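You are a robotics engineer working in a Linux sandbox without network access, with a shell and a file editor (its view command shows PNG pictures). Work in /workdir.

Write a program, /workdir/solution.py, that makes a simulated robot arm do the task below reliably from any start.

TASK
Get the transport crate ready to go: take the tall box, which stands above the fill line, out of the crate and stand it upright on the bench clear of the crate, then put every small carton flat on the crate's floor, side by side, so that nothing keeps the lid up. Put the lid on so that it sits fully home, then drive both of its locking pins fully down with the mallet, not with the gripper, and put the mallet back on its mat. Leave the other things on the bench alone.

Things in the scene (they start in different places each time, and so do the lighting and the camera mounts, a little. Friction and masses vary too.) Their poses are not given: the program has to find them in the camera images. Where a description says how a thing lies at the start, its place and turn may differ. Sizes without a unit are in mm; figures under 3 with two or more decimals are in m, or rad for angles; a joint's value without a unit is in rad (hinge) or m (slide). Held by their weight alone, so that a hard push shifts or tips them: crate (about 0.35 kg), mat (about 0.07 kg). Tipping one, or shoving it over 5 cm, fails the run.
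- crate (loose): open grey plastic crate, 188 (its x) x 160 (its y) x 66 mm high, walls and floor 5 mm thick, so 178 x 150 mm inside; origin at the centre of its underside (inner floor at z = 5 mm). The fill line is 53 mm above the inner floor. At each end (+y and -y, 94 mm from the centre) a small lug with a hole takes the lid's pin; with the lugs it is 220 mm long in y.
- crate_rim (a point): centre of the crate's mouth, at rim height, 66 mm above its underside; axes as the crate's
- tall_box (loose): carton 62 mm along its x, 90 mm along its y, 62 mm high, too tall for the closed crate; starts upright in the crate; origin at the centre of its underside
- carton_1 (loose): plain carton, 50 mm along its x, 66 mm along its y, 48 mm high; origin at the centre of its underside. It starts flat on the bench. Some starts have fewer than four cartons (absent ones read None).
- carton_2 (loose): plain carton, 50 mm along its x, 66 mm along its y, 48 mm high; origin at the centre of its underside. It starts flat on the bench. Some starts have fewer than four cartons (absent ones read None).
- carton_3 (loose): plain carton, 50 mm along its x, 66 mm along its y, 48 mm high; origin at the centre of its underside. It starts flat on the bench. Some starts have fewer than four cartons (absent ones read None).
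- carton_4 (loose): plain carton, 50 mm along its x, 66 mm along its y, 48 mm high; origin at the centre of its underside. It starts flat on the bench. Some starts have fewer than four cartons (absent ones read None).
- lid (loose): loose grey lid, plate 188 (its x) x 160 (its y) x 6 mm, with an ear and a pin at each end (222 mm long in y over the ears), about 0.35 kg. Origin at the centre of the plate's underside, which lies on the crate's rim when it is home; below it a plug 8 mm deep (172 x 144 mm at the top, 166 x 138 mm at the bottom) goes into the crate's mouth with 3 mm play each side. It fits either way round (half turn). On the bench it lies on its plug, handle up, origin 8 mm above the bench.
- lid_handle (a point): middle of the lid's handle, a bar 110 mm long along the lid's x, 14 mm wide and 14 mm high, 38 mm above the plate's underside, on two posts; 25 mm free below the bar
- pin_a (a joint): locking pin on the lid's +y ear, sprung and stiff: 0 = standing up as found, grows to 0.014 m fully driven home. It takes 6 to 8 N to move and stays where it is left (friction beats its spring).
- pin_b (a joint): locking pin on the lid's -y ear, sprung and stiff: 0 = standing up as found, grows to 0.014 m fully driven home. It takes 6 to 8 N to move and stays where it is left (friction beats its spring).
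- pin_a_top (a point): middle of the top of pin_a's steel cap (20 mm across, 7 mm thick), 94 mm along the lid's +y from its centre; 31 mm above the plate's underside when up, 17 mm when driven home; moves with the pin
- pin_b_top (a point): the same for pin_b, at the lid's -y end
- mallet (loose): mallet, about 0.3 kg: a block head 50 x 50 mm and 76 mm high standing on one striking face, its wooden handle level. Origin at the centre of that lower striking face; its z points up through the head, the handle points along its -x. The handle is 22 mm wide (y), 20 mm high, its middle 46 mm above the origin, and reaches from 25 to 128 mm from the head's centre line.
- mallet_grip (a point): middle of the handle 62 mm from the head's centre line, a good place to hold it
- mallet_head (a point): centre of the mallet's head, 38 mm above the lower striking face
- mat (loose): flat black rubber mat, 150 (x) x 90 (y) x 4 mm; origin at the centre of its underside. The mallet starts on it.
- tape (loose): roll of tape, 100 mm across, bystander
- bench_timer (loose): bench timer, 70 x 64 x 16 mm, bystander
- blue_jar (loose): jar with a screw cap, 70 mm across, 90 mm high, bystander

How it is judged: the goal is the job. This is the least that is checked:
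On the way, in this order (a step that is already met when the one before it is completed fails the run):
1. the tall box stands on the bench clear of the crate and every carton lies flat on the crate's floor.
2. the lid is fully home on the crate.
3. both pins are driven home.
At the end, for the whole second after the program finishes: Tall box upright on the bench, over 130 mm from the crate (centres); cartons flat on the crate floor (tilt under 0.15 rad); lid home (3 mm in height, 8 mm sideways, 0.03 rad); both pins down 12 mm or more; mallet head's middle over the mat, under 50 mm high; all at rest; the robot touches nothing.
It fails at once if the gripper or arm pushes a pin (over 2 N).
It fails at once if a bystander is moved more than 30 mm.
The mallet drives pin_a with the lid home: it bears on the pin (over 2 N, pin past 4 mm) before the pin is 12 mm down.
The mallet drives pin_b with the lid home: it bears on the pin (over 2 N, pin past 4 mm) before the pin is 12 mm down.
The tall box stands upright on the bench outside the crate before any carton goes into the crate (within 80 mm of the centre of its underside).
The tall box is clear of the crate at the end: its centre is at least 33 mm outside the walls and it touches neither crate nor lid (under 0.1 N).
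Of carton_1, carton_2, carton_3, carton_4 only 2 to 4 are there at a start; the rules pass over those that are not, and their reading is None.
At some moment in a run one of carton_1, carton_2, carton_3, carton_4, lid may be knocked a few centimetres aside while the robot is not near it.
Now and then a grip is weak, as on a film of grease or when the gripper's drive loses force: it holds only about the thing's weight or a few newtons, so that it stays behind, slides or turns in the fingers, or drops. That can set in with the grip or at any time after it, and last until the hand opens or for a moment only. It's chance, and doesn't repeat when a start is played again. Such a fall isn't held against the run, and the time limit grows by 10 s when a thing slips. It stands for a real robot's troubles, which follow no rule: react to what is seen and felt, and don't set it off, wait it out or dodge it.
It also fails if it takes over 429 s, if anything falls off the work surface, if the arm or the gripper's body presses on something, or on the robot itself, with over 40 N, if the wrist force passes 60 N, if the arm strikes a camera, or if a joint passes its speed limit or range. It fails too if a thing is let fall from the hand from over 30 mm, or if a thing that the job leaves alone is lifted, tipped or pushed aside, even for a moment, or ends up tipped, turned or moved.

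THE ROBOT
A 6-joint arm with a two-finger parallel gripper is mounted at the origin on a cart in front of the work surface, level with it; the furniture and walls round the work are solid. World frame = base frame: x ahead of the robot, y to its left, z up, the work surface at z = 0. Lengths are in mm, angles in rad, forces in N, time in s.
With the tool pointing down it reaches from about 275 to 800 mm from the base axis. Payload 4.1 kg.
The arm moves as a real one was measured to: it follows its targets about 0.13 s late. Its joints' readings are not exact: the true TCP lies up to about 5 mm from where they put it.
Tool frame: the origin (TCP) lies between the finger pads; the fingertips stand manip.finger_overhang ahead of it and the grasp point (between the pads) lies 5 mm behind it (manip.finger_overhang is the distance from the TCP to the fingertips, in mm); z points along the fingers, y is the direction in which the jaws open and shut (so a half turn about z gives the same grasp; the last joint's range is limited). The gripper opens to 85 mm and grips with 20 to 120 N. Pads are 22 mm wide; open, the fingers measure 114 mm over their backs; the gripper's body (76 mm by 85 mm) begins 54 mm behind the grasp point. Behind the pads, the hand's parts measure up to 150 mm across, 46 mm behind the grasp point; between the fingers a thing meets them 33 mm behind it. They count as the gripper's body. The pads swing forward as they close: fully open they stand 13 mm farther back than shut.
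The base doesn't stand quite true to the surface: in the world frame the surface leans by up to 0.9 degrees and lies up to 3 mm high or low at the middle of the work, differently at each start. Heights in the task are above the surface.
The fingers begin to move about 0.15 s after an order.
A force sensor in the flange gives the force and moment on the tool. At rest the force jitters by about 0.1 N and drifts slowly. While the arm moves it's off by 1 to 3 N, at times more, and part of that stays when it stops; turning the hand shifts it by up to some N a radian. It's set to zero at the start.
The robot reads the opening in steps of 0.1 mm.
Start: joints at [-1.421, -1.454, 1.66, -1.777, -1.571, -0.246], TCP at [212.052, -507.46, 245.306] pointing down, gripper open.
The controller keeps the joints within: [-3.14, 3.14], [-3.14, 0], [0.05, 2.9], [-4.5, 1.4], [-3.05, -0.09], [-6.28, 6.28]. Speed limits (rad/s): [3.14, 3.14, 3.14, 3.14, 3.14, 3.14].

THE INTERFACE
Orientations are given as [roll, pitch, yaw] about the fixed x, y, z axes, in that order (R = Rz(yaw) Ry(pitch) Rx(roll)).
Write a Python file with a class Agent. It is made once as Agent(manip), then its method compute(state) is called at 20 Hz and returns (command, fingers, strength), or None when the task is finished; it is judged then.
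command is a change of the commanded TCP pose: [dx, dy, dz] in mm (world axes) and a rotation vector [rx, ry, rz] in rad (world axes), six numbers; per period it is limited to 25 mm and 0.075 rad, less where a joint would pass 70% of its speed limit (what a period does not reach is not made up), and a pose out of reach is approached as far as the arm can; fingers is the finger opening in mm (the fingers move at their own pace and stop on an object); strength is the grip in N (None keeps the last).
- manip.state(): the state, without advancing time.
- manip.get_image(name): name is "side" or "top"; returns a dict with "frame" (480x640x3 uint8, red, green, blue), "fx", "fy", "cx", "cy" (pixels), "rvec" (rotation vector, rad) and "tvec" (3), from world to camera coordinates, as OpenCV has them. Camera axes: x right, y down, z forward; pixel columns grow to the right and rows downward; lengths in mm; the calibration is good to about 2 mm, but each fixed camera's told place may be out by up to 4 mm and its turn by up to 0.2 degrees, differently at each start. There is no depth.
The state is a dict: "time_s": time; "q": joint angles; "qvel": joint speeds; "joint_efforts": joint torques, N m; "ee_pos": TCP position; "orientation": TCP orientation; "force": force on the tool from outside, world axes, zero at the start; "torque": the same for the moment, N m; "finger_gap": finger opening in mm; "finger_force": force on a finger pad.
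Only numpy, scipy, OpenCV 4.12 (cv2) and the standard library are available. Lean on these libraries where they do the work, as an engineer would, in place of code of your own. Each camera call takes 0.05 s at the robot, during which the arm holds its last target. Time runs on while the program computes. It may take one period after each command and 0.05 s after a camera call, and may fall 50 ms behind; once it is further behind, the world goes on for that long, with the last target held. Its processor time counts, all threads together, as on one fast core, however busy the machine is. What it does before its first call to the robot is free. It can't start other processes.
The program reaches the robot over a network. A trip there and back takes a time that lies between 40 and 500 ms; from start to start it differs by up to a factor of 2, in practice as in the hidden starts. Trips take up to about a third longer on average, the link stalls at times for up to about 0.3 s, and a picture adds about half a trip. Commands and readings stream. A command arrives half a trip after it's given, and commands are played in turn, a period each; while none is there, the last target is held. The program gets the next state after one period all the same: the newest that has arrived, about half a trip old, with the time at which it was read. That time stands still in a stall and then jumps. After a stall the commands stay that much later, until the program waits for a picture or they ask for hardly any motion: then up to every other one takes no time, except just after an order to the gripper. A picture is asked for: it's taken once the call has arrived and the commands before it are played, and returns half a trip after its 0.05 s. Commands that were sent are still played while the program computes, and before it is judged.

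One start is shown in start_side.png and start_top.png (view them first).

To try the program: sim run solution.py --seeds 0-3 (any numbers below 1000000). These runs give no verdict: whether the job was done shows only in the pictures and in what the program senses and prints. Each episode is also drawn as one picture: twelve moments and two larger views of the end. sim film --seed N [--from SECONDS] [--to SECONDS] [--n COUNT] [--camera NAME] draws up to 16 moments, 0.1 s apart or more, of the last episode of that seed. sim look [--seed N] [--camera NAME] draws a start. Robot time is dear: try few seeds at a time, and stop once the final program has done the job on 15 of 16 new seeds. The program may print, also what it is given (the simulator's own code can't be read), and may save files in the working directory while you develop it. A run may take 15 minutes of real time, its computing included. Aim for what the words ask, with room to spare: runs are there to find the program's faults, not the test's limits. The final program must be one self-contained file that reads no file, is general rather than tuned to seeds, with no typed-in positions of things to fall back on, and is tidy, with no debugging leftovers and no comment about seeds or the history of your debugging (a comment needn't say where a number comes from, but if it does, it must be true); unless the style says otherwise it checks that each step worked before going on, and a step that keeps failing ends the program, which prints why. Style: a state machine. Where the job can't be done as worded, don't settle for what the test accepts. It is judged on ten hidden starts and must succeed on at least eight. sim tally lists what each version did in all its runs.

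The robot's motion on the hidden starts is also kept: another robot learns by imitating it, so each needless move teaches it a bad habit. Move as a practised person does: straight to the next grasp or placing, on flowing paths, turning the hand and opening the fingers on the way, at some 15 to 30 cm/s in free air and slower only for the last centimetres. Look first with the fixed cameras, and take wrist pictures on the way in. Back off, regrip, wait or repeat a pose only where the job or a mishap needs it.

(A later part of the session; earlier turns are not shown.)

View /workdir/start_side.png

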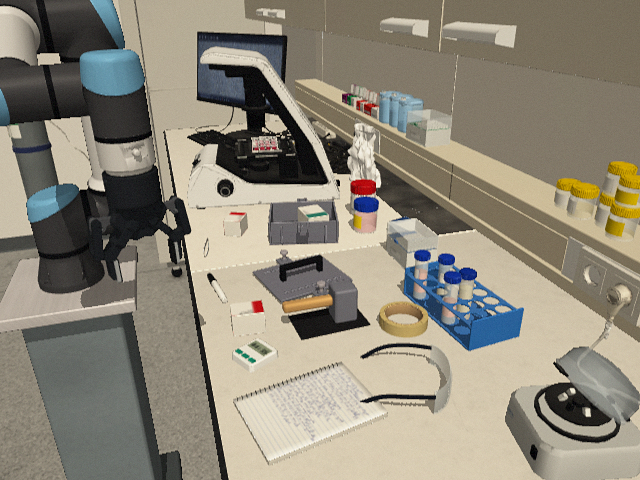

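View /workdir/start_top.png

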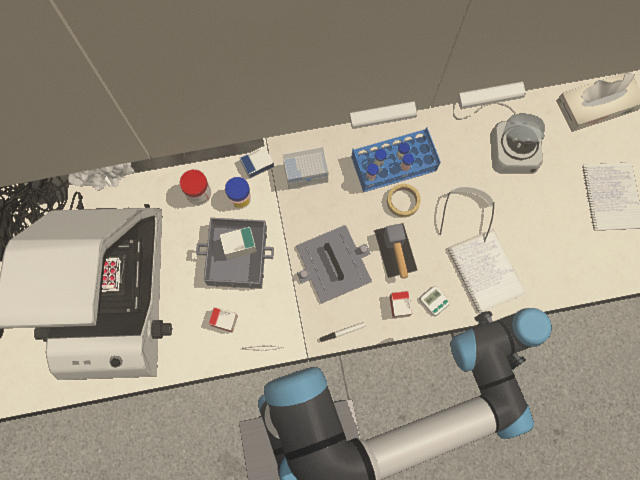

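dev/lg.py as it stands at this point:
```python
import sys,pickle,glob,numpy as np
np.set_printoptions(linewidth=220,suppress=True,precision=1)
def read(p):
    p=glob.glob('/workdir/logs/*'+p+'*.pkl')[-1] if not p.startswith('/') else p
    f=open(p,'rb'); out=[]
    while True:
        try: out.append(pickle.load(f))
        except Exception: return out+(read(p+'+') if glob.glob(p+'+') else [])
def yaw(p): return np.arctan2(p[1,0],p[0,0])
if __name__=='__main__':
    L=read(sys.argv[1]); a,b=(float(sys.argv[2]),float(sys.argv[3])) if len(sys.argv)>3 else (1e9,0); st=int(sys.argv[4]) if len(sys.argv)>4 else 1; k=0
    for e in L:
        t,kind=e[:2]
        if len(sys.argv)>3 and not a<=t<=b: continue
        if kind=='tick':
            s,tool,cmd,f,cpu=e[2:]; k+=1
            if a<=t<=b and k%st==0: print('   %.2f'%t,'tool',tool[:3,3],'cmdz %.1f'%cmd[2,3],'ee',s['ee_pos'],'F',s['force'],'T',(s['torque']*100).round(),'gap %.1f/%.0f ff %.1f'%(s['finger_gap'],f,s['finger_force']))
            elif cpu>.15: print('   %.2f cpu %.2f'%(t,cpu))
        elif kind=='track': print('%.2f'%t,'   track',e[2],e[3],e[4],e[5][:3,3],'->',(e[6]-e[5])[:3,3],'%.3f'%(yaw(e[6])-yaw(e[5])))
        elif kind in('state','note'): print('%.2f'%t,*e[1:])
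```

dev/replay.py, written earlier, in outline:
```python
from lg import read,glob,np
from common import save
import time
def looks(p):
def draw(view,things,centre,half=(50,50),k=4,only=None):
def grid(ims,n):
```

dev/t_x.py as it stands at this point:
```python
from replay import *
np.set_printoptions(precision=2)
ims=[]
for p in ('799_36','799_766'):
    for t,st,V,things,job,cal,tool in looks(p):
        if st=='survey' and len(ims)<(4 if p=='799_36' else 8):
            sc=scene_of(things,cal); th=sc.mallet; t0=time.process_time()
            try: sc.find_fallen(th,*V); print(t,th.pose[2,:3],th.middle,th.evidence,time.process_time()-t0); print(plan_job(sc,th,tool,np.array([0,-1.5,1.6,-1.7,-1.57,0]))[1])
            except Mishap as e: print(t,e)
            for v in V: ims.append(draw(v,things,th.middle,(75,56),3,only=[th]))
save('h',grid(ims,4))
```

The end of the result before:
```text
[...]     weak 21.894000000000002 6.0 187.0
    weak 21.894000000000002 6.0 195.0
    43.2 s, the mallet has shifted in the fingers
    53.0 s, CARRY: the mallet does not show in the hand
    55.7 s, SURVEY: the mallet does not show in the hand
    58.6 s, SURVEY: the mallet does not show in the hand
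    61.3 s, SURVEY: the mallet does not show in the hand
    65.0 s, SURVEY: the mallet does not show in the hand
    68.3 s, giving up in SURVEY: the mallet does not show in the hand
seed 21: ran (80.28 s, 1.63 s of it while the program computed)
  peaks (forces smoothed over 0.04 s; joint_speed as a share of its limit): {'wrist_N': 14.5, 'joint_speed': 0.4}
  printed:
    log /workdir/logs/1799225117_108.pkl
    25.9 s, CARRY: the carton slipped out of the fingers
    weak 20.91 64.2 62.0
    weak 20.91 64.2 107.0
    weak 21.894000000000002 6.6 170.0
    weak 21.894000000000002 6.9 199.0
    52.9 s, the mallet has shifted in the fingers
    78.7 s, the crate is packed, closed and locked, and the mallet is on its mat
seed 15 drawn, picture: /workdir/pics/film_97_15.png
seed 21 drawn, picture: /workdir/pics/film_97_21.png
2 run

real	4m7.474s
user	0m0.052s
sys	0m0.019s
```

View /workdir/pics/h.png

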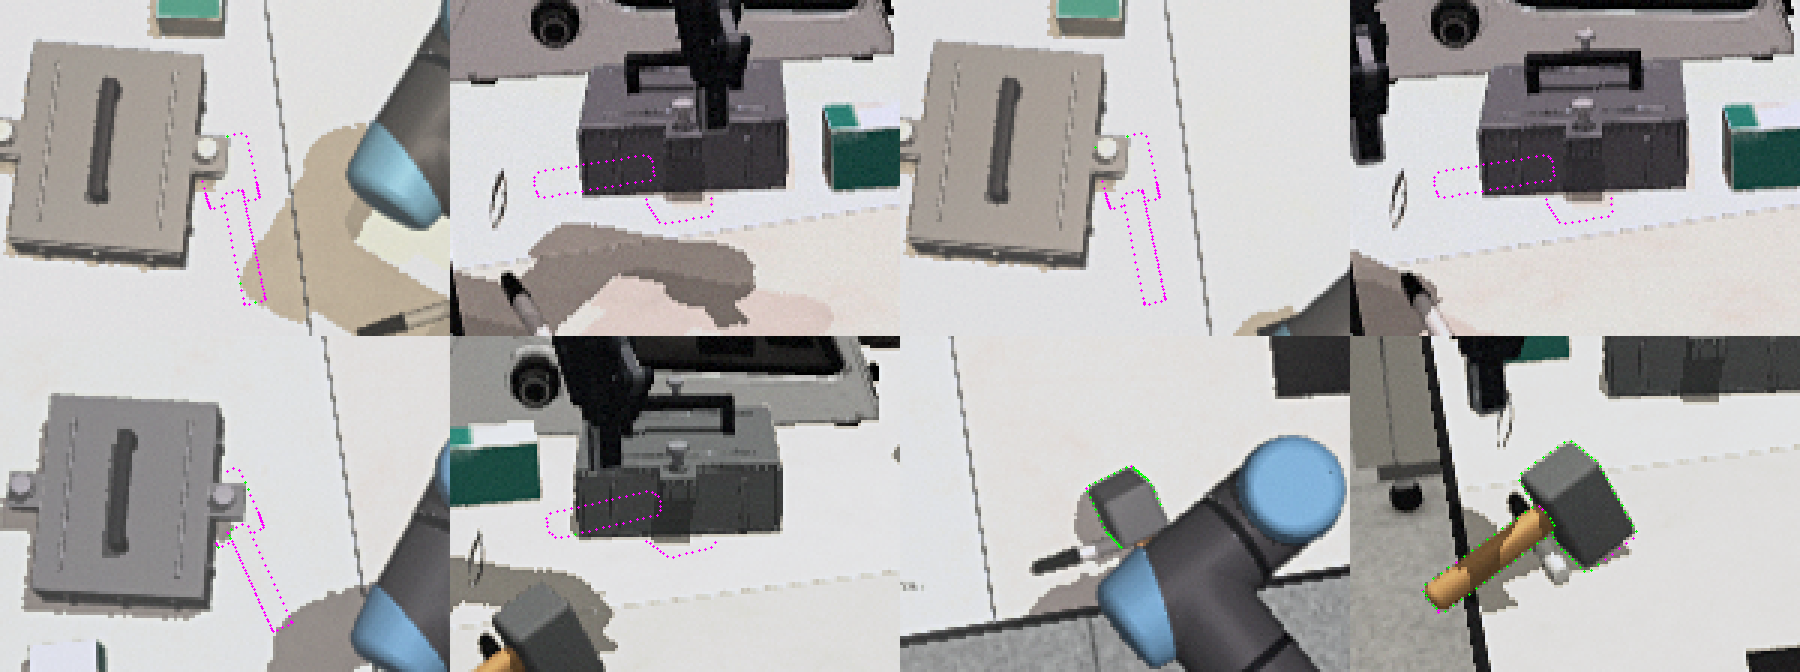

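```bash
cd /workdir/dev; export OMP_NUM_THREADS=1 OPENBLAS_NUM_THREADS=1; python lg.py 117_67 | awk '$1>40' | cut -c1-160; python lg.py 117_108 | awk '$1>50' | grep -v "track.*'top'.* ok"| cut -c1-160;  cat > t_x.py <<'E'
from replay import *
ims=[]
for p,t0,N in (('117_67',42,6),('117_108',52,6)):
    n=0
    for t,st,V,things,job,cal,tool in looks(p):
        if t>t0 and n<N and V[-1].name=='side':
            n+=1; ims.append(draw(V[-1],things,tool[:3,3]-[0,0,20],(56,45),4,only=[things[4]]))
save('h',grid(ims,4))
E
python t_x.py
```

View /workdir/pics/h.png

```text
43.16    track CONFIRM lid [] ok 0.59/45 0.59/45 0.55/53 0.29/56 [523.2 104.1  66. ] -> [0. 0. 0.] 0.000
43.16    track INHAND mallet [] 0.16/23 0.21/27 0.82/22 0.83/23 0.84/21 [501.9  12.5 140.5] -> [-93.1  -7.1 -36.5] 0.001
43.16 note the mallet has shifted in the fingers
43.16 state carry mallet
   43.16 cpu 0.53
44.99    track INHAND mallet [] 0.86/25 0.87/26 [362.6 -34.9 124. ] -> [1.3 0.1 3. ] 0.000
44.99 state set_down mallet
46.42 state choose mallet
46.42 state approach mallet
48.53 state grasp mallet
49.25    track lid ['top'] ok 0.91/38 [523.1 104.   66. ] -> [0. 0. 0.] 0.000
49.25    track crate ['top'] ok 0.80/30 [520.4 105.6   0. ] -> [0. 0. 0.] 0.000
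49.25    track tall box ['top'] ok  [681.3   7.6   0. ] -> [0. 0. 0.] 0.000
49.25    track mat ['top'] ok 0.94/34 [ 548.8 -459.3    0. ] -> [0. 0. 0.] 0.000
49.25 state carry mallet
52.98    track INHAND mallet [] NONE 0.06/35 0.22/36 0.21/27 0.14/36 0.19/33 [ 583.1 -453.2   72.1] -> [0. 0. 0.] 0.000
52.98 note CARRY: the mallet does not show in the hand
52.98 state survey mallet
   52.98 cpu 0.21
55.73    track INHAND mallet [] NONE 0.03/33 0.18/32 0.20/22 0.12/29 0.14/24 [ 551.3 -459.4  104.3] -> [0. 0. 0.] 0.000
55.73 note SURVEY: the mallet does not show in the hand
55.73 state survey mallet
   55.73 cpu 0.32
58.62    track INHAND mallet [] NONE 0.17/26 0.07/27 0.25/19 0.09/25 0.05/15 [ 251.2 -459.   104.4] -> [0. 0. 0.] 0.000
58.62 note SURVEY: the mallet does not show in the hand
58.62 state survey mallet
   58.62 cpu 0.20
61.26    track INHAND mallet [] NONE 0.04/33 0.26/39 0.40/23 0.37/23 0.19/30 [ 311.3 -219.   104.4] -> [0. 0. 0.] 0.000
61.26 note SURVEY: the mallet does not show in the hand
61.26 state survey mallet
   61.26 cpu 0.36
64.98    track INHAND mallet [] NONE 0.07/26 0.10/23 0.28/24 0.26/27 0.25/29 [251.3 261.  104.6] -> [0. 0. 0.] 0.000
64.98 note SURVEY: the mallet does not show in the hand
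64.98 state survey mallet
   64.98 cpu 0.46
68.34    track INHAND mallet [] NONE 0.05/25 0.35/21 0.34/24 0.33/23 0.35/24 [371.2 -99.  104.5] -> [0. 0. 0.] 0.000
68.34 note giving up in SURVEY: the mallet does not show in the hand
   68.34 cpu 0.27
52.89    track CONFIRM lid [] ok 0.56/53 0.58/53 0.57/55 0.32/56 [540.7 147.5  66. ] -> [0. 0. 0.] 0.000
52.89    track INHAND mallet [] 0.11/20 0.21/23 0.75/20 0.74/20 0.74/21 [520.9  55.6 141.6] -> [-48.2 -14.1 -31.9] 0.000
52.89 note the mallet has shifted in the fingers
52.89 state carry mallet
   52.89 cpu 0.48
56.09    track INHAND mallet [] 0.87/36 0.86/36 [ 555.  -409.2   70.8] -> [-1.1  0.1 -0.4] 0.000
56.09 state set_down mallet
57.33 state choose mallet
57.33 state approach mallet
59.34 state grasp mallet
60.16 state drive_pin mallet
   60.16 cpu 0.33
63.66    track CONFIRM lid [] ok 0.77/53 [540.6 147.5  66. ] -> [0. 0. 0.] 0.000
63.66    track INHAND mallet [] 0.88/20 0.88/19 [520.9  55.6 141.6] -> [-1.3 -0.4  2. ] 0.000
66.17 state drive_pin mallet
   66.17 cpu 0.16
68.61    track CONFIRM lid [] ok 0.76/62 [540.6 147.5  66. ] -> [0. 0. 0.] 0.000
68.61    track INHAND mallet [] 0.92/18 0.92/18 [560.5 239.4 140.5] -> [2.3 0.7 1.7] 0.000
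70.91 state carry mallet
75.03    track INHAND mallet [] 0.88/41 0.93/38 [ 555.  -409.2   73.3] -> [-1.8  0.2  1.6] 0.000
75.03 state set_down mallet
76.28 state choose mallet
76.28 state withdraw mallet
78.66    track CONFIRM mallet [] ok 0.85/40 [ 555.1 -409.3    4. ] -> [0. 0. 0.] 0.000
78.66 note the crate is packed, closed and locked, and the mallet is on its mat
   78.66 cpu 0.34
```

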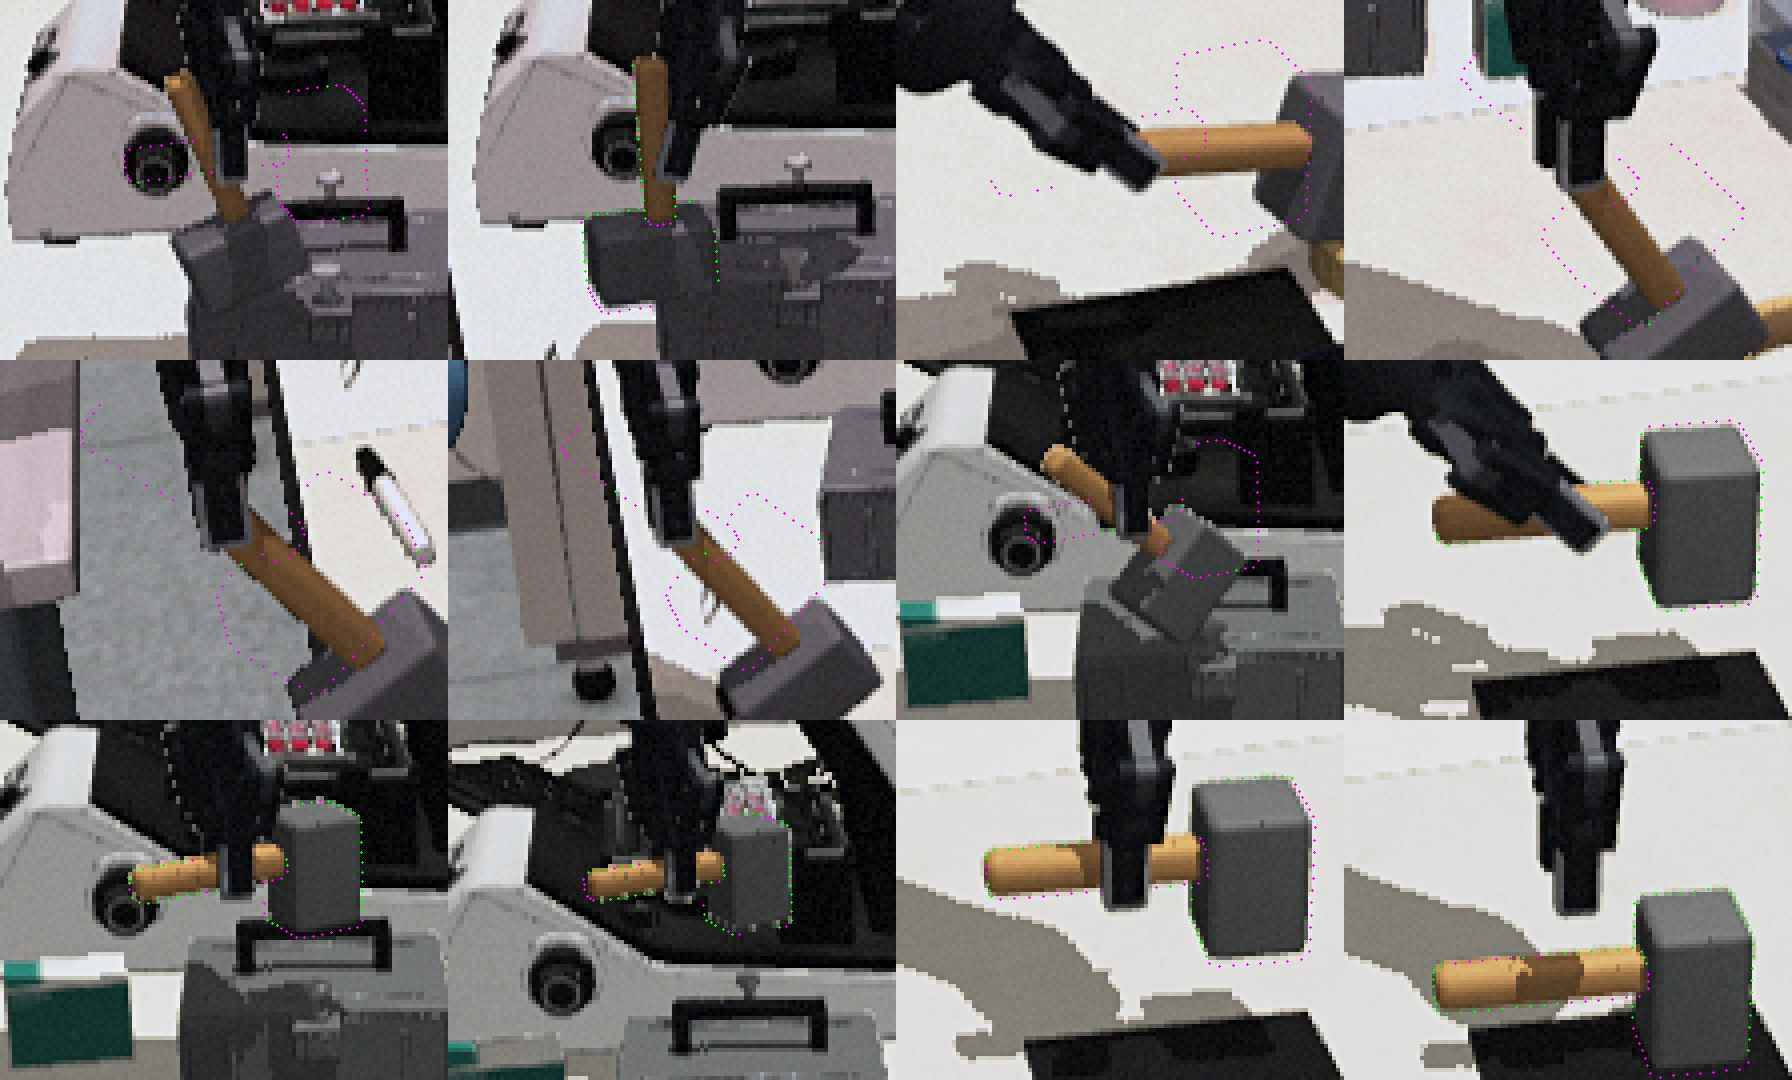

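```bash
cd /workdir/dev; export OMP_NUM_THREADS=1 OPENBLAS_NUM_THREADS=1; python lg.py 117_67 44.9 50.5 3 | cut -c1-160; cat > t_x.py <<'E'
from replay import *
np.set_printoptions(precision=2)
ims=[]
for t,st,V,things,job,cal,tool in looks('117_67'):
    if 44<t<54: print(t,st,job[1],things[4].pose,tool); ims.append(draw(V[0],things,things[4].middle,(56,45),5,only=[things[4]]))
save('h',grid(ims,3))
E
python t_x.py; cd ..; sim film --seed 15 --from 45.5 --to 51 --n 12
```

```text
44.99    track INHAND mallet [] 0.86/25 0.87/26 [362.6 -34.9 124. ] -> [1.3 0.1 3. ] 0.000
44.99 state set_down mallet
   45.08 tool [418.9 -30.6 189.6] cmdz 189.2 ee [419.  -32.9 190.2] F [-2.9 -0.4 -2.1] T [ 10. -96.   4.] gap 20.9/0 ff 62.6
   45.24 tool [418.8 -30.6 182. ] cmdz 181.7 ee [419.  -32.9 190.2] F [-2.8 -0.5 -2.2] T [ 10. -99.   3.] gap 20.9/0 ff 62.6
   45.39 tool [418.5 -30.6 165.4] cmdz 165.1 ee [419.  -32.9 190.2] F [-2.9 -0.6 -2.1] T [  8. -97.   2.] gap 20.9/0 ff 62.6
   45.53 tool [418.2 -30.6 142.5] cmdz 142.2 ee [419.1 -32.9 189.1] F [-2.9 -0.3 -1.9] T [  9. -97.   2.] gap 20.9/0 ff 62.6
   45.68 tool [417.9 -30.6 119.5] cmdz 119.2 ee [419.  -32.8 182.4] F [-2.7 -0.5 -1.1] T [  9. -97.   3.] gap 20.9/0 ff 62.6
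   45.83 tool [417.7 -30.7 103. ] cmdz 102.7 ee [418.9 -32.7 167.3] F [-3.4 -0.3 -1.3] T [ 11. -98.   2.] gap 20.9/0 ff 62.6
   45.98 tool [417.6 -30.7  95.4] cmdz 95.1 ee [418.6 -32.5 145.5] F [-3.  -0.7 -2.5] T [  9. -99.   3.] gap 20.9/0 ff 62.6
   46.13 tool [417.6 -30.7  94.2] cmdz 94.0 ee [418.1 -32.3 122.8] F [-2.9 -0.  -2.9] T [   9. -101.    2.] gap 20.9/0 ff 62.6
   46.27 tool [417.6 -30.7  94.2] cmdz 94.0 ee [417.8 -32.2 106.9] F [-3.5  0.  -2.8] T [  10. -103.    2.] gap 20.9/38 ff 62.6
46.42 state choose mallet
46.42 state approach mallet
   46.42 tool [417.6 -30.7  94.3] cmdz 94.0 ee [417.6 -32.1  96.7] F [-3.4 -0.2 -2.7] T [   9. -101.    2.] gap 20.9/38 ff 62.6
   46.58 tool [417.6 -30.7 101.2] cmdz 100.9 ee [417.6 -32.   94. ] F [-3.1 -0.6 -2.9] T [  11. -101.    4.] gap 20.9/38 ff 62.6
   46.73 tool [417.6 -30.7 123.7] cmdz 123.4 ee [417.7 -32.1  93.9] F [-3.1 -0.7  1.1] T [  6. -62.   4.] gap 29.3/38 ff 0.0
   46.88 tool [417.6 -30.7 153.5] cmdz 153.2 ee [417.7 -32.1  94. ] F [-3.4 -0.9  1. ] T [  6. -64.   3.] gap 38.0/38 ff 0.0
   47.03 tool [417.4 -30.7 180. ] cmdz 179.7 ee [417.6 -32.1  98.4] F [-2.6 -1.4  0.2] T [  6. -65.   5.] gap 38.0/38 ff 0.0
   47.17 tool [416.3 -30.8 191.9] cmdz 191.6 ee [417.6 -32.3 114.6] F [-2.9 -1.  -0.8] T [  7. -66.   4.] gap 38.0/52 ff 0.0
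   47.34 tool [414.2 -30.9 192.8] cmdz 192.6 ee [418.  -32.7 145.2] F [-3.3 -0.7  1.3] T [  5. -61.   6.] gap 38.0/52 ff 0.0
   47.49 tool [411.9 -31.1 192.8] cmdz 192.7 ee [417.9 -32.9 172.6] F [-4.   0.   1.1] T [  4. -56.   4.] gap 38.0/52 ff 0.0
   47.63 tool [409.7 -31.3 192.7] cmdz 192.7 ee [417.  -33.1 188. ] F [-2.9 -0.7  1.4] T [  6. -61.   5.] gap 46.4/52 ff 0.0
   47.78 tool [408.2 -31.4 184.9] cmdz 184.9 ee [415.1 -33.2 192.2] F [-3.  -0.7  1.8] T [  7. -76.   4.] gap 52.0/52 ff 0.0
   47.93 tool [407.8 -31.4 160. ] cmdz 160.1 ee [412.9 -33.4 192.6] F [-2.6 -0.1  1.4] T [  9. -92.   2.] gap 52.0/52 ff 0.0
   48.08 tool [407.8 -31.4 128.6] cmdz 128.6 ee [410.7 -33.6 192.5] F [-3.  -1.   1.9] T [   9. -107.    3.] gap 52.0/52 ff 0.0
   48.23 tool [407.8 -31.4  99.8] cmdz 99.9 ee [409.2 -33.8 187.5] F [-2.2 -1.2  2.2] T [  11. -112.    1.] gap 52.0/52 ff 0.0
   48.38 tool [407.8 -31.4  86.4] cmdz 86.4 ee [408.6 -33.7 168. ] F [-2.8 -0.1  2.2] T [  11. -119.    2.] gap 52.0/52 ff 0.0
48.53 state grasp mallet
   48.53 tool [407.8 -31.4  85.3] cmdz 85.4 ee [408.4 -33.4 138.6] F [-2.9 -1.3  1. ] T [  11. -124.    0.] gap 52.0/0 ff 0.0
   49.22 tool [407.8 -31.4  85.3] cmdz 85.4 ee [408.  -32.8  85.4] F [-2.4 -0.6  2. ] T [  12. -123.    1.] gap 23.7/0 ff 0.0
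49.25    track lid ['top'] ok 0.91/38 [523.1 104.   66. ] -> [0. 0. 0.] 0.000
49.25    track crate ['top'] ok 0.80/30 [520.4 105.6   0. ] -> [0. 0. 0.] 0.000
49.25    track tall box ['top'] ok  [681.3   7.6   0. ] -> [0. 0. 0.] 0.000
49.25    track mat ['top'] ok 0.94/34 [ 548.8 -459.3    0. ] -> [0. 0. 0.] 0.000
49.25 state carry mallet
   49.35 tool [407.8 -31.4  88.6] cmdz 88.7 ee [408.1 -32.8  85.6] F [-2.2 -0.2  6. ] T [ 31. -53.  -6.] gap 21.0/0 ff 63.6
   49.51 tool [407.8 -31.4 107.3] cmdz 107.3 ee [408.1 -32.8  85.5] F [-2.8 -0.1  2.3] T [  33. -102.   -8.] gap 21.8/0 ff 15.2
   49.65 tool [407.8 -31.5 137.2] cmdz 137.3 ee [408.  -32.8  85.4] F [-2.8 -0.6  1.8] T [  30. -120.   -8.] gap 21.9/0 ff 8.5
   49.81 tool [409.1 -36.4 161.1] cmdz 161.1 ee [407.9 -32.8  88.6] F [-2.3 -0.6 -0.5] T [  28. -140.   -7.] gap 21.9/0 ff 8.4
   49.96 tool [413.8 -54.  168.6] cmdz 168.4 ee [407.9 -32.9 104.8] F [-2.8 -0.9  0.2] T [  33. -138.   -8.] gap 21.9/0 ff 8.4
   50.11 tool [421.2 -81.4 168.7] cmdz 168.1 ee [408.3 -33.4 132.4] F [-3.2  0.1  1.2] T [  38. -129.  -12.] gap 21.9/0 ff 8.5
   50.26 tool [ 428.9 -110.2  168.7] cmdz 167.8 ee [409.7 -38.1 156.7] F [-3.5  1.6  1.2] T [  32. -117.  -18.] gap 21.9/0 ff 5.0
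   50.42 tool [ 436.6 -139.1  168.7] cmdz 167.4 ee [414.1 -54.9 166.7] F [-3.4 -0.3 -2.5] T [  22. -162.   -5.] gap 19.1/0 ff 63.6
44.9917 carry [[  0.33   0.     0.94 -66.75]
 [  0.    -1.     0.    -0.  ]
 [  0.94  -0.    -0.33  56.44]
 [  0.     0.     0.     1.  ]] [[  0.    -0.08   1.   362.61]
 [ -0.     1.     0.08 -34.85]
 [ -1.    -0.     0.   123.98]
 [  0.     0.     0.     1.  ]] [[  0.94   0.08  -0.33 418.82]
 [  0.07  -1.    -0.02 -30.51]
 [ -0.33  -0.    -0.94 190.57]
 [  0.     0.     0.     1.  ]]
49.1583 grasp [[  0.71   0.     0.71 -61.33]
 [  0.    -1.     0.     0.  ]
 [  0.71   0.    -0.71  45.33]
 [  0.     0.     0.     1.  ]] [[ -0.    -0.08   1.   362.61]
 [  0.     1.     0.08 -34.93]
 [ -1.     0.     0.    24.  ]
 [  0.     0.     0.     1.  ]] [[  0.7    0.08  -0.71 407.8 ]
 [  0.05  -1.    -0.05 -31.4 ]
 [ -0.71  -0.    -0.71  85.33]
 [  0.     0.     0.     1.  ]]
52.975 carry [[  0.71   0.     0.71 -61.33]
 [  0.    -1.     0.     0.  ]
 [  0.71   0.    -0.71  45.33]
 [  0.     0.     0.     1.  ]] [[   1.     -0.08    0.    583.1 ]
 [   0.08    1.      0.   -453.23]
 [  -0.     -0.      1.     72.08]
 [   0.      0.      0.      1.  ]] [[   0.71    0.08    0.7   521.95]
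 [   0.06   -1.      0.06 -458.17]
 [   0.71    0.     -0.71  117.38]
 [   0.      0.      0.      1.  ]]
picture: /workdir/pics/part_0_15.png
```

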